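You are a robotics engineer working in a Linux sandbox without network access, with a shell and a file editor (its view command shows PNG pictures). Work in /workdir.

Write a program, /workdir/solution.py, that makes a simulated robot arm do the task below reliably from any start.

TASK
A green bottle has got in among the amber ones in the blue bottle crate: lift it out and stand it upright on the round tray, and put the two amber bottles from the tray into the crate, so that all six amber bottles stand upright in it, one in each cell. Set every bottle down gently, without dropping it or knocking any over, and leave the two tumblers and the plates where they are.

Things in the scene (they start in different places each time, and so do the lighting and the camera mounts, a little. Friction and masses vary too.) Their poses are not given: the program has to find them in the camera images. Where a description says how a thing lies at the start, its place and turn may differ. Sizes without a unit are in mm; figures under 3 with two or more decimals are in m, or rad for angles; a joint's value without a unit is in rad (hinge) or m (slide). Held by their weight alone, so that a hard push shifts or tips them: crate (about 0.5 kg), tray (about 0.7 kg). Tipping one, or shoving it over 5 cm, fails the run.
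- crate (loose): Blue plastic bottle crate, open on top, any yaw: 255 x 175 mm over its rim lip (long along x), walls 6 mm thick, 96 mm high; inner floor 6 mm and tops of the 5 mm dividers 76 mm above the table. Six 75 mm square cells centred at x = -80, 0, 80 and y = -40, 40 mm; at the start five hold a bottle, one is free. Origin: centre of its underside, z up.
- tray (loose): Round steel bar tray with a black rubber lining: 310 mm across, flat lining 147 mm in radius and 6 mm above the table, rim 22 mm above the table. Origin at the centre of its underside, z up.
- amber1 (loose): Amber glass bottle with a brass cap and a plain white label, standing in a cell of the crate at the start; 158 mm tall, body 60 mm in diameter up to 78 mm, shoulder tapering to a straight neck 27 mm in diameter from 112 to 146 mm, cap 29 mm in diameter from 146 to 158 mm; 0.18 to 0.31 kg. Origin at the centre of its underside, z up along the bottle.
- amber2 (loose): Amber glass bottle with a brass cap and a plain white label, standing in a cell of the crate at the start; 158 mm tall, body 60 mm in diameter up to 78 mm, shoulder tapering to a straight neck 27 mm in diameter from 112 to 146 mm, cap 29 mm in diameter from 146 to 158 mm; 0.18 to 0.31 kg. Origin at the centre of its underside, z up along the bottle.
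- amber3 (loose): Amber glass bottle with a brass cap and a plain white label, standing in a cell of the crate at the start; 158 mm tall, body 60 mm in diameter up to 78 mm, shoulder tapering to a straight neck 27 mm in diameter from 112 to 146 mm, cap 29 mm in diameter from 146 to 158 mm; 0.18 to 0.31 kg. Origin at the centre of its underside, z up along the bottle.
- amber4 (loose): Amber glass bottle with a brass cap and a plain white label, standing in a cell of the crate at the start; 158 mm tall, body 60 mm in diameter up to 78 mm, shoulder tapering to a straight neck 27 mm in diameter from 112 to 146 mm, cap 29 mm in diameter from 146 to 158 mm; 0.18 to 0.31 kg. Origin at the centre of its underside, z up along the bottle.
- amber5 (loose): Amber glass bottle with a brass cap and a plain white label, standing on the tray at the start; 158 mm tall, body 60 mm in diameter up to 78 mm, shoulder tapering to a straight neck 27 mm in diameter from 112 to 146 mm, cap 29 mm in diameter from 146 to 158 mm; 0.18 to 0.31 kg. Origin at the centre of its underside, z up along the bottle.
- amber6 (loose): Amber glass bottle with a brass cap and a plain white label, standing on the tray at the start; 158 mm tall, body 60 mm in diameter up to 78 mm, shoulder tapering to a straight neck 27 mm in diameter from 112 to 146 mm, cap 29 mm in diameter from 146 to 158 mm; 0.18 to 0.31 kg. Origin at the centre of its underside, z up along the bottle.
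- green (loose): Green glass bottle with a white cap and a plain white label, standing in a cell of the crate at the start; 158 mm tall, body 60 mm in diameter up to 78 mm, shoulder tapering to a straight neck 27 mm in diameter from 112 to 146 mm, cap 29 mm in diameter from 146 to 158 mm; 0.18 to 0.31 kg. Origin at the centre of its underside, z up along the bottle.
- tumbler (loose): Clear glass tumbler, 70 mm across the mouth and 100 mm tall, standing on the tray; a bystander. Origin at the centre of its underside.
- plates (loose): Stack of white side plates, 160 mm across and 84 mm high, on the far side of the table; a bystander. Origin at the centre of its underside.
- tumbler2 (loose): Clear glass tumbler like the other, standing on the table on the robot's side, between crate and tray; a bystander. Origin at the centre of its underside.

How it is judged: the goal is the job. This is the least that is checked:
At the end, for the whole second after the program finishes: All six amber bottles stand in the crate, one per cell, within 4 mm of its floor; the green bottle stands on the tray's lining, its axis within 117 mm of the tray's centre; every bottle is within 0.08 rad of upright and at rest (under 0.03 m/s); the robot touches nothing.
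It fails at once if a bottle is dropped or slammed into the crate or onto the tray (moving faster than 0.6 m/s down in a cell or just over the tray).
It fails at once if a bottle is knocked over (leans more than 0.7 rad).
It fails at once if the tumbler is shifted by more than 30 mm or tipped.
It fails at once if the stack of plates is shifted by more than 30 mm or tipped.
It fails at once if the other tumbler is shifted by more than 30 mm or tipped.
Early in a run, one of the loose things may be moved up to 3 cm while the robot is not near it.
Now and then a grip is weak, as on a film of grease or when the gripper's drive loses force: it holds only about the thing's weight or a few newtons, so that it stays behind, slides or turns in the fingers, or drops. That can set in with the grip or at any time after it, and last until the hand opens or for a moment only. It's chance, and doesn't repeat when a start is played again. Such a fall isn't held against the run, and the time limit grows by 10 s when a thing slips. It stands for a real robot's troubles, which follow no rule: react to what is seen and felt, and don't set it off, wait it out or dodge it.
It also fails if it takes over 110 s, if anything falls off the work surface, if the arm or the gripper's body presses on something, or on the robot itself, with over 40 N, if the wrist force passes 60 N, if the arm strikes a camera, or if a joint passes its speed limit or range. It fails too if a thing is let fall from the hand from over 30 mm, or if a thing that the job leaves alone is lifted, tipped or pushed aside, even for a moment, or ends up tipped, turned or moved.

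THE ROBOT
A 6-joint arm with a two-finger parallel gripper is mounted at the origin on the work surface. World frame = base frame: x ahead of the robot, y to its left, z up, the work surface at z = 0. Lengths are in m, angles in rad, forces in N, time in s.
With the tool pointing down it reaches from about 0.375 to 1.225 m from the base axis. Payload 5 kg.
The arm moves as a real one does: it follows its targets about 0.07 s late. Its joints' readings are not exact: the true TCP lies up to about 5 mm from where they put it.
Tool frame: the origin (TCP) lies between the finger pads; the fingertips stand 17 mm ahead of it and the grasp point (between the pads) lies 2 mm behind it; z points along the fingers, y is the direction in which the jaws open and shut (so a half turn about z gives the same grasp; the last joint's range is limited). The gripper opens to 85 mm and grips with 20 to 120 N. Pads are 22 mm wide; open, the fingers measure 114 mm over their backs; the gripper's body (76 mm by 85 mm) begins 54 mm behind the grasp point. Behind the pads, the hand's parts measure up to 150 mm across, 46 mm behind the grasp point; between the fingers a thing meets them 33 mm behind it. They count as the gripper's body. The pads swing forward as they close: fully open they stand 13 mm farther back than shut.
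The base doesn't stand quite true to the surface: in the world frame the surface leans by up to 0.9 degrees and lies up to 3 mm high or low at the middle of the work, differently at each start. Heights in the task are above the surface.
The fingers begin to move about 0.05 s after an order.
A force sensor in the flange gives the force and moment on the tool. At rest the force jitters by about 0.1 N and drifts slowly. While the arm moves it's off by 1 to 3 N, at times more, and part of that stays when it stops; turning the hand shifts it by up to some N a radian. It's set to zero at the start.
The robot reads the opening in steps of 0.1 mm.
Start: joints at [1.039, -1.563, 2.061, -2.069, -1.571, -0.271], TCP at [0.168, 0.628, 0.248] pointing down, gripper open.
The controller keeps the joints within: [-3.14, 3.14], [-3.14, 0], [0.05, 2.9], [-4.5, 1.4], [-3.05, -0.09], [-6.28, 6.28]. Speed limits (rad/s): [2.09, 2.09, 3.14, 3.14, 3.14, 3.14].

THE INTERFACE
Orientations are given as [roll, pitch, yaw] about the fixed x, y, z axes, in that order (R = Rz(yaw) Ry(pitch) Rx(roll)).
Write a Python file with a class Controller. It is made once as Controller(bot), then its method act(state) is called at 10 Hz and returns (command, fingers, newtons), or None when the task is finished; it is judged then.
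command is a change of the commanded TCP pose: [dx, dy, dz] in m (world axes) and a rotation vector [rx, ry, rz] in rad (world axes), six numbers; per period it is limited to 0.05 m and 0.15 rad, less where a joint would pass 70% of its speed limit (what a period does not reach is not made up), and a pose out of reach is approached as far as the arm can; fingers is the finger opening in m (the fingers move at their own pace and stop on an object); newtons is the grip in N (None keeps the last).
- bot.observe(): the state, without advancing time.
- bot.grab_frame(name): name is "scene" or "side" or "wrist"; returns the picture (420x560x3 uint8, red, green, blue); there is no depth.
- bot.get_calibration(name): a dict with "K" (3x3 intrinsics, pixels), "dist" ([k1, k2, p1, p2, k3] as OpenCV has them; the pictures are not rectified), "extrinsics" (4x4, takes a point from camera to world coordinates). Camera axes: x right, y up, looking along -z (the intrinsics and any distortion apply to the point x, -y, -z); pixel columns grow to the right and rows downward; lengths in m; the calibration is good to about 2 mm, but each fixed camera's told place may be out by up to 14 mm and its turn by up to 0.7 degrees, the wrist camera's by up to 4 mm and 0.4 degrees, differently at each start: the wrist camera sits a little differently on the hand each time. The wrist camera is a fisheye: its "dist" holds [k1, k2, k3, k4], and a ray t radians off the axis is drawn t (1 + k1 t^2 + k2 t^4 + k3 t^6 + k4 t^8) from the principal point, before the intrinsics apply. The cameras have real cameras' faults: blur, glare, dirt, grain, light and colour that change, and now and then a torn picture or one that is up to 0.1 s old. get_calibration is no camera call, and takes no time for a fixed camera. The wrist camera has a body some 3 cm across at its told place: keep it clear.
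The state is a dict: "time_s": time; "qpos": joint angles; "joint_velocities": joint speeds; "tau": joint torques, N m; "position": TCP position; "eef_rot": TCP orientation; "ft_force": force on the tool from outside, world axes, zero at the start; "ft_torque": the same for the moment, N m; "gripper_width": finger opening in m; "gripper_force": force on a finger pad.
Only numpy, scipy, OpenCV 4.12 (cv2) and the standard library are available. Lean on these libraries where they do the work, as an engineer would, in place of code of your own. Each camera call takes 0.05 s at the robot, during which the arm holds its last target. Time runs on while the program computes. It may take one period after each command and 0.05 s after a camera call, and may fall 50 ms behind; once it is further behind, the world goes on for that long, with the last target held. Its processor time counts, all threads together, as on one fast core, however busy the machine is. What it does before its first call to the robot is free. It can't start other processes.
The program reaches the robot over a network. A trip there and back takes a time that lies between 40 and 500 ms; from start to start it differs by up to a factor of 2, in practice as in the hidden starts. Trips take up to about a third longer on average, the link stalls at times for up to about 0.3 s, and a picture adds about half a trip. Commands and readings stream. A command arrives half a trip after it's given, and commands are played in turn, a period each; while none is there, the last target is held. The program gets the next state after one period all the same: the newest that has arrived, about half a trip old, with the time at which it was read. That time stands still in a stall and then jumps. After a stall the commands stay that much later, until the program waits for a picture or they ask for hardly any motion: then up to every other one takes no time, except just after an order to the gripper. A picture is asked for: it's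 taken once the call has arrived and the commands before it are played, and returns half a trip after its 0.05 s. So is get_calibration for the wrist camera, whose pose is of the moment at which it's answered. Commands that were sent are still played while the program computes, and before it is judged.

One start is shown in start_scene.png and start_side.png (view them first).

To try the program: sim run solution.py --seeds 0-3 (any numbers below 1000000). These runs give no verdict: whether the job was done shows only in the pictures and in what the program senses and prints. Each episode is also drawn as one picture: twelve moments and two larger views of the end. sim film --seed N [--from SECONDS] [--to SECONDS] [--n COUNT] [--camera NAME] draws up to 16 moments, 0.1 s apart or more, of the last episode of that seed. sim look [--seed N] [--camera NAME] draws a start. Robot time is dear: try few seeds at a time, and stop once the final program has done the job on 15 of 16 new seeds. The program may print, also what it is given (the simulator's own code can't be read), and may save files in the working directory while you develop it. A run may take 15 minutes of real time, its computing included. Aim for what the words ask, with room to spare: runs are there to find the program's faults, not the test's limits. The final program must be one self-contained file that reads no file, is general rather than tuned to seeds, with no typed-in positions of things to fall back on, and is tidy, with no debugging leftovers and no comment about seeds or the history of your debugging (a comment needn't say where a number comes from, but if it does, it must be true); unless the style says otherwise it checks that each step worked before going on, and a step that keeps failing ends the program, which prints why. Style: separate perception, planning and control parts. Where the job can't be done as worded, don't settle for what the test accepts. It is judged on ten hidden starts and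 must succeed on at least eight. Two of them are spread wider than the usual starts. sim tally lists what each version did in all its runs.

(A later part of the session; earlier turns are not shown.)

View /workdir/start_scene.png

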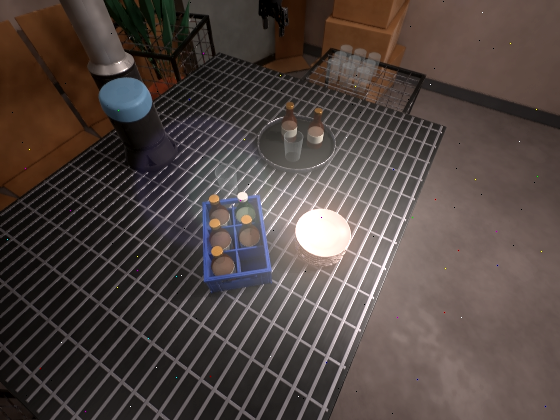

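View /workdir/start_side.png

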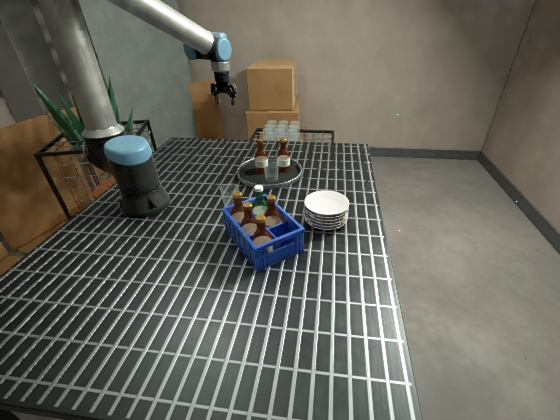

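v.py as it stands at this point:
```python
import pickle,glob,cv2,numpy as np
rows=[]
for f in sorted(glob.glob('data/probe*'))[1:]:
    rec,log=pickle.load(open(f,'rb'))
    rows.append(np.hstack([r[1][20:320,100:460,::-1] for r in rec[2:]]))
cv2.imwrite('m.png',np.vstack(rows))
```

```bash
cd /workdir; cat > p_head.py <<'E'
"""Swap the green bottle in the crate for the two amber bottles on the tray.

The file has three parts:
  perception - finds crate, tray, bottles and tumbler by fitting their known outlines to the pictures
  planning   - chooses the next move, the hand's poses and the place on the tray
  control    - moves the arm, grips and sets down by feel, and checks every step
Lengths are in m, angles in rad, forces in N. Poses are 4x4 matrices.
"""
from dataclasses import dataclass

import cv2
import numpy as np
from scipy.optimize import least_squares
from scipy.spatial.transform import Rotation

cv2.setNumThreads(1)

# Things
FLOOR = 0.006                       # crate floor and tray lining above the table
BOTTLE_HEIGHT, BODY_RADIUS, BODY_TOP = 0.158, 0.030, 0.078
NECK_RADIUS, NECK_BOTTOM = 0.0135, 0.112
CAP_RADIUS, CAP_BOTTOM = 0.0145, 0.146
LABEL_TOP = 0.064                   # its upper edge shows through the shoulder as a disc
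CRATE_HALF, CRATE_RIM, DIVIDER_TOP = np.array([0.1275, 0.0875]), 0.096, 0.076
CELLS = np.array([[x, y, FLOOR] for x in (-0.08, 0.0, 0.08) for y in (-0.04, 0.04)])
TRAY_RADIUS, TRAY_RIM = 0.152, 0.022
TUMBLER_RADIUS, TUMBLER_HEIGHT = 0.035, 0.100
AMBER, GREEN, EMPTY = "amber", "green", "empty"


class StepFailed(Exception):
    """A step did not work; the message says why."""


def make_pose(position=(0, 0, 0), rotation=np.eye(3)):
    pose = np.eye(4)
    pose[:3, :3], pose[:3, 3] = rotation, position
    return pose


def rot(vector):
    return cv2.Rodrigues(np.asarray(vector, float))[0]


def nudged(pose, step):
    """The pose shifted by step[:3] and turned by step[3:], both in its own axes."""
    return pose @ make_pose(step[:3], rot(step[3:]))


def transform(pose, points):
    return np.asarray(points) @ pose[:3, :3].T + pose[:3, 3]


def unit(vectors):
    return vectors / (np.linalg.norm(vectors, axis=-1, keepdims=True) + 1e-12)


def spokes(count):
    angles = np.arange(count) * 2 * np.pi / count
    return np.c_[np.cos(angles), np.sin(angles), np.zeros(count)]


def circle(radius, height, count=24):
    return spokes(count) * radius + [0, 0, height]


def gap(a, b):
    """Horizontal distance between points."""
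    return np.linalg.norm((np.asarray(a) - b)[..., :2], axis=-1)


E
cat > p_perc.py <<'E'
# ======================================================================================
# Perception
# ======================================================================================

OPENCV_AXES = np.diag([1.0, -1.0, -1.0, 1.0])
# Colour mixes in which a thing is brighter than what lies around it
BLUENESS, YELLOWNESS, GREENNESS = (-0.6, -0.4, 1.0), (0.2, 0.8, -1.0), (-1.0, 1.0, 0.0)
REDNESS, BRIGHTNESS = (1.0, 0.0, 0.0), (0.33, 0.33, 0.34)


def white_balanced(image):
    """The picture as floats, with its prevailing colour (the table's) made grey."""
    image = image.astype(np.float32)
    pixels = image[40:300:4, 100:460:4].reshape(-1, 3)
    usable = pixels[(pixels.max(1) < 245) & (pixels.min(1) > 12)]
    if len(usable) > 100:
        image *= np.median(usable.mean(1, keepdims=True) / usable, axis=0)
    return cv2.GaussianBlur(image, (0, 0), 0.6)


class View:
    """A picture with the camera that took it."""

    def sample(self, points, image=None):
        pixels = self.project(points).astype(np.float32)
        return cv2.remap(self.image if image is None else image, pixels, None, cv2.INTER_LINEAR)

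    def project(self, points, camera=None):
        camera = self.camera if camera is None else camera
        local = (points.reshape(-1, 3) - camera[:3, 3]) @ camera[:3, :3]
        rays = local[:, :2] / np.maximum(local[:, 2:], 1e-3)
        return self.to_pixels(rays).reshape(points.shape[:-1] + (2,))


class FixedView(View):
    def __init__(self, image, calibration):
        self.K, self.camera = calibration["K"], calibration["extrinsics"] @ OPENCV_AXES
        self.image = white_balanced(cv2.undistort(image, self.K, calibration["dist"]))

    def to_pixels(self, rays):
        return rays @ self.K[:2, :2].T + self.K[:2, 2]


class WristCamera:
    """The fisheye's lens and its pose on the hand."""

    def __init__(self, calibration, tool):
        self.K, self.dist = calibration["K"], np.asarray(calibration["dist"], float)[:4]
        self.mount = np.linalg.inv(tool) @ calibration["extrinsics"] @ OPENCV_AXES


class WristView(View):
    def __init__(self, image, lens, tool, opening):
        self.image, self.lens, self.tool, self.opening = white_balanced(image), lens, tool, opening

    @property
    def camera(self):
        return self.tool @ self.lens.mount

    def to_pixels(self, rays):
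        return cv2.fisheye.distortPoints(rays[None], self.lens.K, self.lens.dist)[0]

    def clear_mask(self, bottles=()):
        """1 where neither the hand nor one of the given bottles (poses) is in the way, else 0."""
        solids = [transform(self.tool, part) for part in hand_solids(self.opening)]
        solids += [transform(pose, part) for pose in bottles for part in BOTTLE_SOLIDS]
        mask = np.ones(self.image.shape[:2], np.uint8)
        for solid in solids:
            cv2.fillConvexPoly(mask, cv2.convexHull(np.int32(self.project(solid).round())), 0)
        return cv2.erode(mask, np.ones((5, 5), np.uint8), borderValue=0).astype(np.float32)


def hand_solids(opening):
    """Corner points of convex solids that enclose the hand, in the tool frame."""
    def solid(half_depth, outline):
        return np.array([[x, y, z] for x in (-half_depth, half_depth) for y, z in outline])

    pad, tip = opening / 2, 0.018 - 0.013 * (opening / 0.085) ** 2
    parts = [solid(0.021, [(y, z) for y in (-0.07, 0.07) for z in (-0.069, -0.11)])]
    for s in (-1, 1):
        parts.append(solid(0.012, [(s * pad, tip), (s * (pad + 0.009), tip),
                                   (s * pad, tip - 0.04), (s * (pad + 0.016), tip - 0.04)]))
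        parts.append(solid(0.020, [(s * (pad + 0.001), tip - 0.042), (s * (pad + 0.034), tip - 0.04),
                                   (s * 0.008, -0.085), (s * 0.078, -0.085)]))
    return parts


BOTTLE_SOLIDS = [
    np.vstack([circle(BODY_RADIUS, 0), circle(BODY_RADIUS, BODY_TOP), circle(NECK_RADIUS, NECK_BOTTOM)]),
    np.vstack([circle(CAP_RADIUS, NECK_BOTTOM), circle(CAP_RADIUS, BOTTLE_HEIGHT)]),
]


# ---- Fitting outlines ----------------------------------------------------------------

@dataclass
class Contour:
    """Points along an edge of a thing, in the thing's frame."""
    points: np.ndarray
    tangents: np.ndarray            # run anticlockwise round the bright side, seen from the camera
    mix: tuple                      # the colour mix in which to look for it
    is_bar: bool = False            # a thin bright line rather than a step


def round_contour(points, mix, is_bar=False):
    return Contour(points, unit(np.cross([0, 0, 1], points)), mix, is_bar)


def line_contour(start, end, mix, is_bar=False):
    count = int(np.linalg.norm(np.subtract(end, start)) / 0.006)
    points = np.linspace(start, end, count + 2)[1:-1]
    return Contour(points, np.tile(unit(np.subtract(end, start)), (count, 1)), mix, is_bar)


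def crate_contours(eye):
    """The dividers, and the rim's outer edge on the sides where it stands out against the table."""
    a, b = CRATE_HALF
    corners = np.array([[a, -b, CRATE_RIM], [a, b, CRATE_RIM], [-a, b, CRATE_RIM], [-a, -b, CRATE_RIM]])
    contours = [line_contour(start, end, BLUENESS) for start, end in zip(corners, np.roll(corners, -1, 0))
                if np.cross(end - start, eye - start)[2] > 0]
    dividers = [((-0.11, 0), (0.11, 0)), ((-0.04, -0.07), (-0.04, 0.07)), ((0.04, -0.07), (0.04, 0.07))]
    return contours + [line_contour((*start, DIVIDER_TOP), (*end, DIVIDER_TOP), BRIGHTNESS, True)
                       for start, end in dividers]


def cap_contours(colour):
    def contours(eye):
        points = circle(CAP_RADIUS, BOTTLE_HEIGHT, 40)
        if colour == AMBER:         # the cap's side is as yellow as its top, so follow the silhouette
            points[spokes(40) @ eye > CAP_RADIUS, 2] = CAP_BOTTOM
        return [round_contour(points, YELLOWNESS if colour == AMBER else REDNESS)]
    return contours


def tray_contours(eye):
    return [round_contour(circle(TRAY_RADIUS, TRAY_RIM, 120), BRIGHTNESS, True)]


def find_edges(view, mask, pose, contour, reach):
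    """Search across a contour for its edge, up to `reach` pixels to either side.

    Returns the contour points whose edge was found, the edge pixels, the search directions,
    and the number of points in clear view.
    """
    world = transform(pose, contour.points)
    pixels = view.project(world)
    along = unit(view.project(transform(pose, contour.points + 1e-3 * contour.tangents)) - pixels)
    outward = np.c_[-along[:, 1], along[:, 0]]
    offsets = np.arange(-reach - 3, reach + 3.1, 0.5)
    strips = (pixels[:, None] + offsets[:, None] * outward[:, None]).astype(np.float32)
    profile = sum(cv2.remap(view.image, strips + np.float32(k * along[:, None]), None, cv2.INTER_LINEAR)
                  for k in (-1, 0, 1)) @ np.float32(contour.mix) / 3
    if contour.is_bar:
        response = profile[:, 5:-5] - (profile[:, :-10] + profile[:, 10:]) / 2
    else:
        response = profile[:, 3:-7] - profile[:, 7:-3]
    offsets = offsets[5:-5]
    rows = np.arange(len(pixels))
    peak = np.argmax(response * np.exp(-0.5 * (offsets / reach) ** 2), axis=1).clip(1, len(offsets) - 2)
    before, top, after = (response[rows, peak + k] for k in (-1, 0, 1))
    shift = offsets[peak] + 0.25 * ((after - before) / np.maximum(2 * top - before - after, 1e-3)).clip(-2, 2)
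    visible = view.sample(world[None], mask)[0] > 0.9
    found = visible & (top > 4) & (np.abs(shift) < reach)
    return contour.points[found], (pixels + shift[:, None] * outward)[found], outward[found], visible.sum()


@dataclass
class Target:
    """One thing in one view, as `fit` needs it."""
    view: WristView
    mask: np.ndarray
    contours: callable              # camera position in the thing's frame -> list of Contour
    index: int = 0                  # which of the model's poses is the thing's


def fit(targets, model, sigmas, reaches=(5, 3, 2)):
    """Fit a model's parameters to the edges in the pictures.

    model(x) gives (list of poses, camera mount); x is expected within `sigmas` of zero.
    Returns x and, for each target, the share of its visible outline that lies on an edge.
    """
    sigmas = np.asarray(sigmas, float)

    def misses(x, matches):
        poses, mount = model(x)
        return [np.sum((t.view.project(transform(poses[t.index], points), t.view.tool @ mount) - pixels)
                       * outward, axis=1) if len(points) else np.zeros(0)
                for t, (points, pixels, outward, _) in zip(targets, matches)]

    def residuals(scaled, matches):
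        miss = np.concatenate(misses(scaled * sigmas, matches))
        return np.r_[np.sign(miss) * np.sqrt(np.log1p((miss / 0.7) ** 2)) * 0.7, scaled]

    scaled = np.zeros(len(sigmas))
    for reach in reaches:
        poses, mount = model(scaled * sigmas)
        matches = []
        for t in targets:
            pose = poses[t.index]
            pose_as_seen = t.view.camera @ np.linalg.inv(t.view.tool @ mount) @ pose
            eye = transform(np.linalg.inv(pose_as_seen), t.view.camera[:3, 3])
            found = [find_edges(t.view, t.mask, pose_as_seen, c, reach) for c in t.contours(eye)]
            *arrays, visible = zip(*found)
            matches.append([np.concatenate(a) for a in arrays] + [sum(visible)])
        scaled = least_squares(residuals, scaled, args=(matches,), method="lm", ftol=1e-3,
                               max_nfev=6 * (len(sigmas) + 1)).x
    support = [np.sum(np.abs(miss) < 1.2) / max(match[3], 20)
               for miss, match in zip(misses(scaled * sigmas, matches), matches)]
    return scaled * sigmas, np.array(support)


def fit_pose(views, masks, contours, guess, sigmas, reaches=(5, 3, 2)):
    """Fit one thing's pose; a sigma of zero holds that freedom. Returns the pose and the worst support."""
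    sigmas = np.asarray(sigmas, float)
    spread = np.eye(6)[:, sigmas > 0]
    x, support = fit([Target(v, m, contours) for v, m in zip(views, masks)],
                     lambda x: ([nudged(guess, spread @ x)], views[0].lens.mount), sigmas[sigmas > 0], reaches)
    return nudged(guess, spread @ x), support.min()


# ---- Searching plan views ------------------------------------------------------------

def plan_grid(frame, half_size, step, height):
    """A square grid of world points at `height` above the origin of `frame`."""
    axis = np.arange(-round(half_size / step), round(half_size / step) + 1) * step
    x, y = np.meshgrid(axis, axis)
    return transform(frame, np.dstack([x, y, np.full_like(x, height)]))


def peak_of(score, grid):
    best = np.unravel_index(np.argmax(score), score.shape)
    return grid[best], score[best]


def ring_score(plan, radius, width=1.0):
    """For every centre, how well the edges of a plan view follow a circle of `radius` cells (up to 1)."""
    gx, gy = (np.atleast_3d(cv2.Sobel(plan, cv2.CV_32F, *order)) for order in ((1, 0), (0, 1)))
    xx, yy, xy = (gx * gx).sum(2), (gy * gy).sum(2), (gx * gy).sum(2)
    norm = xx + yy + np.median(xx + yy) + 1e-6
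    size = int(radius + 3 * width)
    y, x = np.mgrid[-size:size + 1, -size:size + 1]
    distance = np.hypot(x, y) + 1e-6
    ring = np.exp(-0.5 * ((distance - radius) / width) ** 2)
    ring /= ring.sum() * distance ** 2
    return (cv2.filter2D((xx - yy) / norm, -1, ring * (x * x - y * y), borderType=cv2.BORDER_CONSTANT)
            + cv2.filter2D(2 * xy / norm, -1, ring * 2 * x * y, borderType=cv2.BORDER_CONSTANT))


def tint(colours, mix):
    """How strongly colours lean towards a mix, whatever their brightness."""
    return colours @ np.float32(mix) / (colours.max(-1) + 20)


def crate_blue(colours):
    return np.clip((tint(colours, BLUENESS) - 0.1) / 0.15, 0, 1)


def locate_roughly(views):
    """Places of crate and tray from the fixed cameras, searched for over the arm's whole reach."""
    step, centre = 0.005, make_pose((0.6, 0, 0))
    grid = plan_grid(centre, 0.7, step, CRATE_RIM)
    distance = gap(grid, 0)
    reachable = (distance > 0.33) & (distance < 1.15) & (grid[..., 0] > 0)
    blue = np.prod([crate_blue(v.sample(grid)) + 0.05 for v in views], axis=0)
    crate, crate_score = peak_of(cv2.GaussianBlur(blue, (0, 0), 0.06 / step) * reachable, grid)
    grid = plan_grid(centre, 0.7, step, TRAY_RIM)
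    rings = sum(cv2.dilate(ring_score(np.log(v.sample(grid).mean(2) + 15), TRAY_RADIUS / step, 1.2),
                           np.ones((5, 5))) for v in views) / len(views)
    tray, tray_score = peak_of(rings * reachable * (gap(grid, crate) > 0.2), grid)
    if crate_score < 0.08 or tray_score < 0.22:
        raise StepFailed("the fixed cameras do not show the crate and the tray")
    return make_pose(crate * [1, 1, 0]), make_pose(tray * [1, 1, 0])


def search_crate(view, guess, turns, held=()):
    """The crate's pose near a guess, to a few mm: the best match of a blue rim with no blue outside it."""
    step = 0.003
    grid = plan_grid(guess, 0.27, step, CRATE_RIM)
    blue = (crate_blue(view.sample(grid)) - 0.5) * view.sample(grid, view.clear_mask(held))
    local = plan_grid(np.eye(4), 0.17, step, 0)
    best_score, best = 0.45, None
    for turn in turns:
        outside = np.max(np.abs(local @ rot([0, 0, turn]))[..., :2] - CRATE_HALF, axis=2)
        kernel = np.float32((outside < 0) & (outside > -0.011)) - np.float32((outside >= 0) & (outside < 0.01))
        match = cv2.filter2D(blue, -1, 2 * kernel / np.abs(kernel).sum(), borderType=cv2.BORDER_CONSTANT)
        centre, score = peak_of(match, grid)
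        if score > best_score:
            best_score, best = score, make_pose(centre - CRATE_RIM * guess[:3, 2], guess[:3, :3] @ rot([0, 0, turn]))
    if best is None:
        raise StepFailed("the crate is not in the picture")
    return best


def body_colour(view, mask, pose):
    """What the shoulder of a bottle at this pose shows: AMBER, GREEN, EMPTY (the crate's blue) or None."""
    points = transform(pose, np.vstack([circle(r, LABEL_TOP) for r in (0.008, 0.014, 0.02)]))[None]
    colours = view.sample(points)[view.sample(points, mask) > 0.9]
    if len(colours) < 15:
        return None
    if np.median(tint(colours, BLUENESS)) > 0.2:
        return EMPTY
    green = np.median(tint(colours, GREENNESS))
    return GREEN if green > 0.03 else AMBER if green < -0.03 else None


@dataclass
class Bottle:
    colour: str
    pose: np.ndarray

    @property
    def position(self):
        return self.pose[:3, 3]


def upright_bottles(view, frame, half_size):
    """The bottles that stand on a floor above `frame`: a cap's circle right over a body's circle."""
    step, mask = 0.0015, view.clear_mask()
    score = 0
    for height, radius, weight in ((BOTTLE_HEIGHT, CAP_RADIUS, 0.6), (LABEL_TOP, BODY_RADIUS, 0.4)):
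        grid = plan_grid(frame, half_size + 0.03, step, FLOOR + height)
        score = score + weight * cv2.dilate(ring_score(view.sample(grid), radius / step), np.ones((2, 2)))
    grid = plan_grid(frame, half_size + 0.03, step, FLOOR)
    bottles = []
    for _ in range(12):
        position, value = peak_of(score, grid)
        if value < 0.38:
            break
        score[gap(grid, position) < 0.045] = 0
        pose = make_pose(position, frame[:3, :3])
        colour = body_colour(view, mask, pose)
        if colour in (AMBER, GREEN):
            pose, support = fit_pose([view], [mask], cap_contours(colour), pose, [0.003, 0.003, 0, 0, 0, 0], (3, 2))
            DBG.append((colour, round(float(value), 2), round(float(support), 2)))
            if support > 0.5:
                bottles.append(Bottle(colour, pose))
        else: DBG.append((colour, round(float(value), 2)))
    return bottles
DBG=[]

def cell_pose(crate, cell):
    return crate @ make_pose(CELLS[cell])


def cell_contents(view, crate):
    mask = view.clear_mask()
    return [body_colour(view, mask, cell_pose(crate, cell)) for cell in range(len(CELLS))]


def crate_mask(view, crate, contents, held=()):
    return view.clear_mask([cell_pose(crate, i) for i, c in enumerate(contents) if c != EMPTY] + list(held))


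def calibrate(views, crate, bottles):
    """Correct the wrist camera's mount from views of the filled crate with the hand turned differently.

    Returns the crate's pose, with the table's true height and lean.
    """
    lens, inverse = views[0].lens, np.linalg.inv(crate)
    places = [inverse @ b.pose for b in bottles]

    def model(x):
        pose = nudged(crate, x[:6])
        shifts = x[12:].reshape(-1, 2)
        return ([pose] + [pose @ place @ make_pose((*shift, 0)) for place, shift in zip(places, shifts)],
                nudged(lens.mount, x[6:12]))

    targets = []
    for view in views:
        targets.append(Target(view, view.clear_mask([b.pose for b in bottles]), crate_contours))
        targets += [Target(view, view.clear_mask(), cap_contours(b.colour), i + 1) for i, b in enumerate(bottles)]
    sigmas = [0.01, 0.01, 0.005, 0.01, 0.01, 0.03] + [0.003] * 3 + [0.004] * 3 + [0.004] * 2 * len(bottles)
    x, support = fit(targets, model, sigmas, (7, 4, 2))
    DBG.append((x[6:12]*1000).round(1)); DBG.append(support.round(2))
    if support[::len(bottles) + 1].min() < 0.6:
        raise StepFailed("the views of the crate do not agree")
    poses, lens.mount = model(x)
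    return poses[0]


def find_tray(view, guess):
    step = 0.003
    grid = plan_grid(guess, 0.27, step, TRAY_RIM)
    centre, _ = peak_of(ring_score(np.log(view.sample(grid).mean(2) + 15), TRAY_RADIUS / step, 1.2), grid)
    pose = make_pose(centre - TRAY_RIM * guess[:3, 2], guess[:3, :3])
    pose, support = fit_pose([view], [view.clear_mask()], tray_contours, pose, [0.005, 0.005, 0.004, 0, 0, 0])
    DBG.append(round(support,2))
    if support < 0.4:
        raise StepFailed("the tray is not in the picture")
    return pose


def find_tumbler(view, tray, bottles):
    """The place of the tumbler on the tray, by the circle of its mouth; None if it does not show."""
    step = 0.0015
    grid = plan_grid(tray, 0.18, step, FLOOR + TUMBLER_HEIGHT)
    score = ring_score(np.log(view.sample(grid).mean(2) + 15), TUMBLER_RADIUS / step)
    score *= gap(grid, transform(tray, [0, 0, FLOOR + TUMBLER_HEIGHT])) < TRAY_RADIUS - 0.025
    for bottle in bottles:
        score *= gap(grid, bottle.position) > BODY_RADIUS + TUMBLER_RADIUS - 0.005
    place, value = peak_of(score, grid)
    DBG.append(('tumb',round(float(value),2),round(float((score*(gap(grid,place)>.02)).max()),2)))
    return place - TUMBLER_HEIGHT * tray[:3, 2] if value > 0.3 else None


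E
cat > t1.py <<'E'
import pickle,glob,time
exec(open('p_head.py').read()+open('p_perc.py').read())
np.set_printoptions(precision=4,suppress=True,linewidth=170)
def tool(st): return make_pose(st['position'],Rotation.from_euler('xyz',st['eef_rot']).as_matrix())
def draw(v,things,mask):
    im=np.clip(v.image*(.6+.4*mask[...,None]),0,255).astype(np.uint8)[...,::-1]
    im=cv2.resize(im,None,fx=2,fy=2,interpolation=cv2.INTER_CUBIC)
    for pose,pts in things:
        for u in v.project(transform(pose,pts)): cv2.circle(im,tuple(np.int32((u*2+.5).round())),1,(0,0,255),-1)
    return im[80:660,260:860]
rows=[]
for f in sorted(glob.glob('data/probe*'))[1:]:
    rec,log=pickle.load(open(f,'rb')); t0=time.time()
    c,t=locate_roughly([FixedView(r[1],r[2]) for r in rec[:2]]); t1=time.time()
    lens=WristCamera(rec[2][2],tool(rec[2][3]))
    V=[WristView(r[1],lens,tool(r[3]),r[3]['gripper_width']) for r in rec[2:]]
    cr=search_crate(V[0],c,np.arange(0,np.pi,.05)); t2=time.time()
    co=cell_contents(V[0],cr)
    cr,s=fit_pose(V[:1],[crate_mask(V[0],cr,co)],crate_contours,cr,[.005,.005,.005,0,0,.03]);t3=time.time()
    B=upright_bottles(V[0],cr,.11);t4=time.time()
    print('\n',c[:3,3],cr[:3,3],s,co,DBG);DBG.clear()
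    m0=lens.mount
    c3=calibrate(V[:3],cr,B); print(c3[:3,3],c3[:3,2],*DBG);DBG.clear(); lens.mount=m0
    t5=time.time();c2=calibrate(V[:2],cr,B);t6=time.time(); print(c2[:3,3],c2[:3,2],*DBG);DBG.clear()
    for v in V[:3]:
        p,s=fit_pose([v],[crate_mask(v,c2,co)],crate_contours,c2,[.005,.005,.005,0,0,.03]); print('   ',(p-c2)[:3,3]*1000,round(s,2),[x and x[0] for x in cell_contents(v,c2)])
    n=c2[:3,2]; t=make_pose(t[:3,3]-n*((t[:3,3]-c2[:3,3])@n),c2[:3,:3])
    out=[]
    for v in V[3:]:
        tr=find_tray(v,t); TB=upright_bottles(v,tr,.13); tu=find_tumbler(v,tr,TB)
        print(' tray',t[:3,3],tr[:3,3],[b.position for b in TB],[round(gap(b.position,tr[:3,3]),3) for b in TB],tu,DBG);DBG.clear()
        out.append(draw(v,[(tr,circle(TRAY_RADIUS,TRAY_RIM,60))]+[(b.pose,np.vstack([circle(CAP_RADIUS,.158,12),circle(.03,LABEL_TOP,16)])) for b in TB]+([(make_pose(tu),circle(.035,.1))] if tu is not None else []),v.clear_mask()))
    for b in TB:
        p,s=fit_pose(V[3:],[v.clear_mask() for v in V[3:]],cap_contours(b.colour),b.pose,[.005,.005,.005,0,0,0]); print('  cap z vs plane',((p[:3,3]-c2[:3,3])@n-FLOOR)*1000,s)
    print('t',np.diff([t0,t1,t2,t3,t4]),t6-t5)
    B=upright_bottles(V[1],c2,.11);DBG.clear()
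    rows.append(np.hstack([draw(v,[(c2,np.vstack([k.points for k in crate_contours(np.array([0,0,1.]))]))]+[(b.pose,np.vstack([circle(CAP_RADIUS,.158,12),circle(.03,LABEL_TOP,16)])) for b in B],v.clear_mask()) for v in V[2:3]]+out))
cv2.imwrite('m.png',np.vstack(rows[:3]));cv2.imwrite('m2.png',np.vstack(rows[3:]))
E
OMP_NUM_THREADS=1 python3 t1.py
```

View /workdir/m.png

```text

 [0.55 0.17 0.  ] [0.5362 0.2814 0.0018] 1.0 ['empty', None, 'amber', 'amber', 'amber', 'amber'] [('amber', 0.83, 1.0), ('amber', 0.72, 0.6), (None, 0.71), ('amber', 0.69, 0.88), ('amber', 0.59, 1.0)]
[0.5354 0.2844 0.0019] [0.0007 0.0036 1.    ] [-0.1 -3.8 -1.  -1.6 -0.7 -2.6] [1.   1.   0.57 0.9  1.   1.   0.75 0.7  0.92 0.2  1.   0.6  0.86 0.   0.  ]
[0.5358 0.2844 0.0017] [-0.0015  0.0028  1.    ] [ 0.4 -3.6 -1.  -1.2 -2.2 -0.6] [1.   1.   0.6  1.   1.   1.   0.72 0.75 0.92 0.2 ]
    [0.0638 0.0174 0.1317] 1.0 ['e', None, 'a', 'a', 'a', 'a']
    [ 0.2013 -0.594   0.6377] 1.0 [None, None, 'a', 'a', 'a', 'a']
    [-0.0025  0.2222  1.2962] 1.0 ['e', None, 'a', 'a', 'a', 'a']
 tray [ 0.465  -0.3     0.0032] [ 0.4626 -0.2929 -0.0028] [array([ 0.4213, -0.3121,  0.0032]), array([ 0.4612, -0.2055,  0.003 ])] [np.float64(0.046), np.float64(0.087)] [ 0.4952 -0.3825  0.0035] [np.float64(0.97), ('amber', 0.84, 1.0), ('amber', 0.64, 0.9), (None, 0.45), (None, 0.38), ('tumb', 0.78, 0.36)]
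 tray [ 0.465  -0.3     0.0032] [ 0.4633 -0.2922 -0.0024] [array([ 0.4228, -0.3118,  0.0036]), array([ 0.4615, -0.2056,  0.0034])] [np.float64(0.045), np.float64(0.087)] [ 0.4958 -0.3818  0.0039] [np.float64(0.95), ('amber', 0.82, 0.68), ('amber', 0.68, 0.65), ('green', 0.6, 0.0), ('tumb', 0.81, 0.36)]
  cap z vs plane -8.48074082338262 0.65
  cap z vs plane -8.950259509540187 0.65
t [0.059  0.19   0.0119 0.034 ] 0.11763834953308105

 [0.49  0.095 0.   ] [ 0.5237  0.2066 -0.0003] 1.0 ['empty', 'amber', None, 'amber', 'amber', 'amber'] [(None, 0.83), ('amber', 0.69, 0.55), ('amber', 0.69, 0.78), ('amber', 0.68, 0.57), ('amber', 0.67, 0.6)]
[ 0.5245  0.2057 -0.0001] [0.009  0.009  0.9999] [ 0.4  0.5  0.2  0.7  3.  -1.5] [1.   0.57 0.8  0.52 0.57 0.99 0.6  0.6  0.56 0.91 0.99 0.62 0.85 0.73 0.  ]
[ 0.5248  0.2057 -0.0004] [0.0065 0.0089 0.9999] [1.  0.7 0.2 1.4 1.1 0.2] [1.   0.57 0.92 0.57 0.62 0.99 0.57 0.75 0.53 0.94]
    [0.0293 0.0025 0.2889] 1.0 ['e', 'a', None, 'a', 'a', 'a']
    [-0.0251 -0.0227  0.3915] 1.0 ['e', 'a', 'g', 'a', 'a', 'a']
    [-0.7043  0.8857  0.7889] 1.0 ['e', 'a', 'g', 'a', 'a', 'a']
 tray [ 0.505  -0.26    0.0038] [ 0.5186 -0.2491  0.0026] [array([ 0.4647, -0.2561,  0.009 ]), array([ 0.4867, -0.1632,  0.0081])] [np.float64(0.054), np.float64(0.092)] [ 0.6035 -0.2843  0.0084] [np.float64(0.97), ('amber', 0.79, 1.0), ('amber', 0.61, 0.57), (None, 0.39), ('tumb', 0.65, 0.36)]
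 tray [ 0.505  -0.26    0.0038] [ 0.5189 -0.2487  0.003 ] [array([ 0.4662, -0.2567,  0.0094])] [np.float64(0.053)] [ 0.6024 -0.2846  0.0087] [np.float64(0.98), ('amber', 0.76, 0.55), (None, 0.47), ('tumb', 0.76, 0.41)]
  cap z vs plane -4.243136354299814 0.675
t [0.0546 0.1886 0.0107 0.032 ] 0.07458329200744629

 [ 0.585 -0.34   0.   ] [ 0.5299 -0.3167 -0.0016] 1.0 ['amber', 'amber', 'green', 'amber', 'amber', 'empty'] [('amber', 0.75, 1.0), ('amber', 0.73, 0.83), ('green', 0.72, 0.85), ('amber', 0.68, 0.7), ('amber', 0.67, 0.57)]
[ 0.5325 -0.3163 -0.0016] [-0.0148 -0.0026  0.9999] [-0.2 -0.5 -0.1 -0.4  5.  -1. ] [1.   1.   0.57 0.78 0.88 0.57 0.99 0.65 0.62 1.   0.85 0.57 1.   0.62 0.95 0.9  0.98 0.88]
[ 0.5324 -0.3162 -0.0019] [-0.0135 -0.0013  0.9999] [-0.  -0.  -0.1  1.1  4.2  1.2] [1.   1.   0.6  0.8  0.78 0.57 0.99 0.65 0.6  1.   0.9  0.57]
    [0.0092 0.0097 0.2432] 1.0 ['a', 'a', 'g', 'a', 'a', 'e']
    [-0.0185 -0.0634  0.2674] 0.99 ['a', 'a', 'g', 'a', 'a', 'e']
    [-0.0104  0.1897  0.635 ] 0.99 ['a', 'a', 'g', 'a', 'a', 'e']
 tray [ 0.57    0.25   -0.0006] [0.5619 0.2762 0.0024] [array([0.5707, 0.3432, 0.0086]), array([0.4715, 0.272 , 0.0072])] [np.float64(0.068), np.float64(0.09)] [0.6426 0.2305 0.0094] [np.float64(0.95), ('amber', 0.68, 0.55), ('amber', 0.68, 0.57), (None, 0.44), ('tumb', 0.8, 0.35)]
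 tray [ 0.57    0.25   -0.0006] [0.5623 0.2765 0.0024] [array([0.4708, 0.2726, 0.0071])] [np.float64(0.092)] [0.643  0.2308 0.0094] [np.float64(0.92), ('amber', 0.75, 0.97), ('amber', 0.71, 0.5), (None, 0.59), ('tumb', 0.87, 0.47)]
  cap z vs plane -4.07977689648877 0.625
t [0.0721 0.236  0.0124 0.0386] 0.1571497917175293

 [ 0.53  -0.195  0.   ] [ 0.5999 -0.1603  0.    ] 0.9948979591836735 ['amber', 'amber', 'amber', 'amber', 'green', 'empty'] [('amber', 0.74, 0.85), ('green', 0.74, 1.0), ('amber', 0.69, 0.6), ('amber', 0.69, 0.53), ('amber', 0.67, 0.6)]
[ 0.603  -0.1582  0.0004] [0.014  0.0035 0.9999] [ 3.  -1.9 -0.4  0.8  3.3 -2.4] [1.   0.78 1.   0.62 0.52 0.57 0.88 0.57 0.95 0.88 0.5  0.55 0.93 0.6  0.   0.92 0.59 0.55]
[ 0.6033 -0.1583  0.    ] [0.0115 0.0024 0.9999] [ 3.2 -1.4 -0.4  2.   2.3  0.4] [1.   0.92 1.   0.62 0.52 0.6  0.87 0.6  0.95 0.88 0.5  0.55]
    [-0.0459 -0.0206  0.2617] 1.0 ['a', 'a', 'a', 'a', 'g', 'e']
    [0.1362 0.052  0.2291] 1.0 ['a', 'a', 'a', 'a', 'g', 'e']
    [-0.0619  0.3877  1.0943] 0.99 ['a', 'a', 'a', 'a', 'g', 'e']
 tray [0.52   0.21   0.0001] [0.5222 0.2318 0.0023] [array([0.4667, 0.1917, 0.009 ]), array([0.581 , 0.2015, 0.0077])] [np.float64(0.068), np.float64(0.066)] [0.5614 0.3152 0.0076] [np.float64(1.0), ('amber', 0.83, 0.8), ('amber', 0.76, 0.62), ('tumb', 0.53, 0.37)]
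 tray [0.52   0.21   0.0001] [0.5222 0.2323 0.0024] [array([0.4674, 0.1918, 0.0092]), array([0.5812, 0.2015, 0.0078])] [np.float64(0.068), np.float64(0.067)] [0.5604 0.3128 0.0078] [np.float64(1.0), ('amber', 0.74, 0.55), ('amber', 0.74, 0.65), ('tumb', 0.49, 0.35)]
  cap z vs plane -2.2142131675414474 0.625
  cap z vs plane 0.5379437353821422 0.625
t [0.0736 0.2715 0.018  0.0539] 0.17939043045043945

 [0.6  0.14 0.  ] [0.5106 0.2356 0.0067] 0.9943502824858758 ['empty', 'amber', 'amber', 'amber', 'green', 'amber'] [('amber', 0.63, 0.57), ('amber', 0.62, 0.62), ('green', 0.61, 0.93), ('amber', 0.58, 0.7), ('amber', 0.54, 0.57)]
[0.5107 0.2365 0.0065] [ 0.0019 -0.0028  1.    ] [-0.8 -0.2 -0.1  1.9  2.8 -1.2] [1.   0.62 0.62 0.92 0.65 0.57 1.   0.7  0.57 0.15 0.94 0.6  0.99 0.57 0.   0.   1.   0.88]
[0.5109 0.2364 0.0062] [ 0.0021 -0.0011  1.    ] [-0.7 -0.3 -0.3  1.3  2.6  0.8] [1.   0.6  0.62 0.92 0.62 0.57 1.   0.72 0.57 0.2  0.9  0.57]
    [-0.0997  0.0923  0.4228] 1.0 ['e', 'a', 'a', 'a', 'g', 'a']
    [ 0.0848 -0.0206  0.2888] 1.0 ['e', 'a', 'a', 'a', 'g', 'a']
    [-0.9466  1.07    0.6513] 1.0 ['e', 'a', 'a', 'a', None, 'a']
 tray [ 0.585  -0.185   0.0056] [ 0.589  -0.1869  0.0064] [array([ 0.5202, -0.2158,  0.0125]), array([ 0.5355, -0.1278,  0.0125])] [np.float64(0.075), np.float64(0.08)] [ 0.6571 -0.1469  0.0123] [np.float64(0.99), ('amber', 0.74, 0.75), ('amber', 0.57, 0.55), (None, 0.39), (None, 0.38), ('tumb', 0.58, 0.28)]
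 tray [ 0.585  -0.185   0.0056] [ 0.5893 -0.1864  0.007 ] [array([ 0.5212, -0.2152,  0.0131])] [np.float64(0.074)] [ 0.6595 -0.1464  0.0129] [np.float64(0.95), ('amber', 0.61, 0.68), ('tumb', 0.58, 0.32)]
  cap z vs plane -1.150527846440882 0.675
t [0.0723 0.2003 0.0114 0.0359] 0.10689973831176758

 [ 0.59  -0.355  0.   ] [ 0.5482 -0.2552 -0.0049] 1.0 ['empty', None, 'amber', 'amber', 'amber', 'amber'] [(None, 0.79), ('amber', 0.69, 0.62), ('amber', 0.68, 0.7), ('amber', 0.68, 0.55), ('amber', 0.61, 0.57)]
[ 0.5476 -0.2566 -0.0051] [ 0.0023 -0.003   1.    ] [-0.7  0.7  0.1 -2.3  0.6  0.7] [1.   0.62 0.65 0.55 0.6  0.99 0.52 0.55 0.55 0.   0.99 0.   0.35 0.   0.  ]
[ 0.5475 -0.2562 -0.0053] [ 0.0018 -0.0032  1.    ] [-0.2  0.1 -0.1 -3.  -0.8 -0.2] [1.   0.62 0.68 0.55 0.6  0.93 0.57 0.55 0.5  0.  ]
    [0.0115 0.0309 0.3078] 1.0 ['e', None, 'a', 'a', 'a', 'a']
    [ 0.4988 -2.3853  0.1564] 0.99 ['e', None, 'a', 'a', 'a', 'a']
    [ 0.2784 -1.8765  0.4672] 0.99 ['e', 'g', 'a', 'a', None, None]
 tray [ 0.57    0.165  -0.0041] [0.5805 0.1774 0.0019] [array([0.5381, 0.167 , 0.008 ]), array([0.658 , 0.165 , 0.0077])] [np.float64(0.044), np.float64(0.078)] [0.5972 0.095  0.0076] [np.float64(0.98), ('amber', 0.76, 1.0), ('amber', 0.7, 0.57), (None, 0.44), ('tumb', 0.84, 0.33)]
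 tray [ 0.57    0.165  -0.0041] [0.5808 0.1778 0.0022] [array([0.5389, 0.1664, 0.0082]), array([0.6585, 0.1651, 0.008 ])] [np.float64(0.043), np.float64(0.079)] [0.5978 0.0939 0.0079] [np.float64(1.0), ('amber', 0.79, 0.55), ('amber', 0.73, 0.57), (None, 0.59), ('tumb', 0.84, 0.35)]
  cap z vs plane 2.803390992997503 0.675
  cap z vs plane 2.353467667356982 0.575
t [0.0534 0.1928 0.0118 0.0326] 0.13520026206970215

 [ 0.625 -0.32   0.   ] [ 0.5908 -0.2305  0.001 ] 1.0 ['empty', 'amber', 'amber', 'green', 'amber', 'amber'] [('green', 0.75, 1.0), ('amber', 0.71, 0.65), ('amber', 0.68, 0.62), ('amber', 0.67, 0.55), ('amber', 0.66, 0.55)]
[ 0.593  -0.2289  0.0009] [-0.005  -0.0066  1.    ] [ 2.3  0.1 -0.   3.6 -0.5 -1.9] [1.   1.   0.68 0.68 0.57 0.55 0.99 1.   0.57 0.62 0.   0.8  0.96 0.4  0.65 0.55 0.   0.  ]
[ 0.593  -0.229   0.0006] [-0.0029 -0.0062  1.    ] [ 2.   0.1 -0.1  3.3 -0.1 -0.2] [1.   1.   0.68 0.7  0.55 0.57 0.98 1.   0.57 0.65 0.   0.8 ]
    [0.0317 0.0904 0.523 ] 1.0 ['e', 'a', 'a', 'g', 'a', 'a']
    [-0.0033 -0.114   0.1364] 0.99 ['e', 'a', 'a', 'g', 'a', 'a']
    [-0.0168  0.2142  1.4228] 0.99 ['e', 'a', 'a', 'g', 'a', 'a']
 tray [0.545  0.31   0.0039] [0.5562 0.3069 0.0079] [array([0.5862, 0.3822, 0.0145]), array([0.6139, 0.2424, 0.0137])] [np.float64(0.081), np.float64(0.087)] [0.4888 0.2643 0.0135] [np.float64(1.0), ('amber', 0.69, 0.57), ('amber', 0.66, 0.57), (None, 0.48), ('tumb', 0.85, 0.34)]
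 tray [0.545  0.31   0.0039] [0.5565 0.3072 0.008 ] [array([0.6143, 0.2425, 0.0137]), array([0.5863, 0.3847, 0.0145])] [np.float64(0.087), np.float64(0.083)] [0.4876 0.2648 0.0135] [np.float64(0.96), ('amber', 0.66, 0.62), ('amber', 0.52, 0.78), ('tumb', 0.62, 0.31)]
  cap z vs plane -4.097385956515696 0.65
  cap z vs plane 2.107610288121781 0.5
t [0.0565 0.1944 0.0112 0.0335] 0.115264892578125
```

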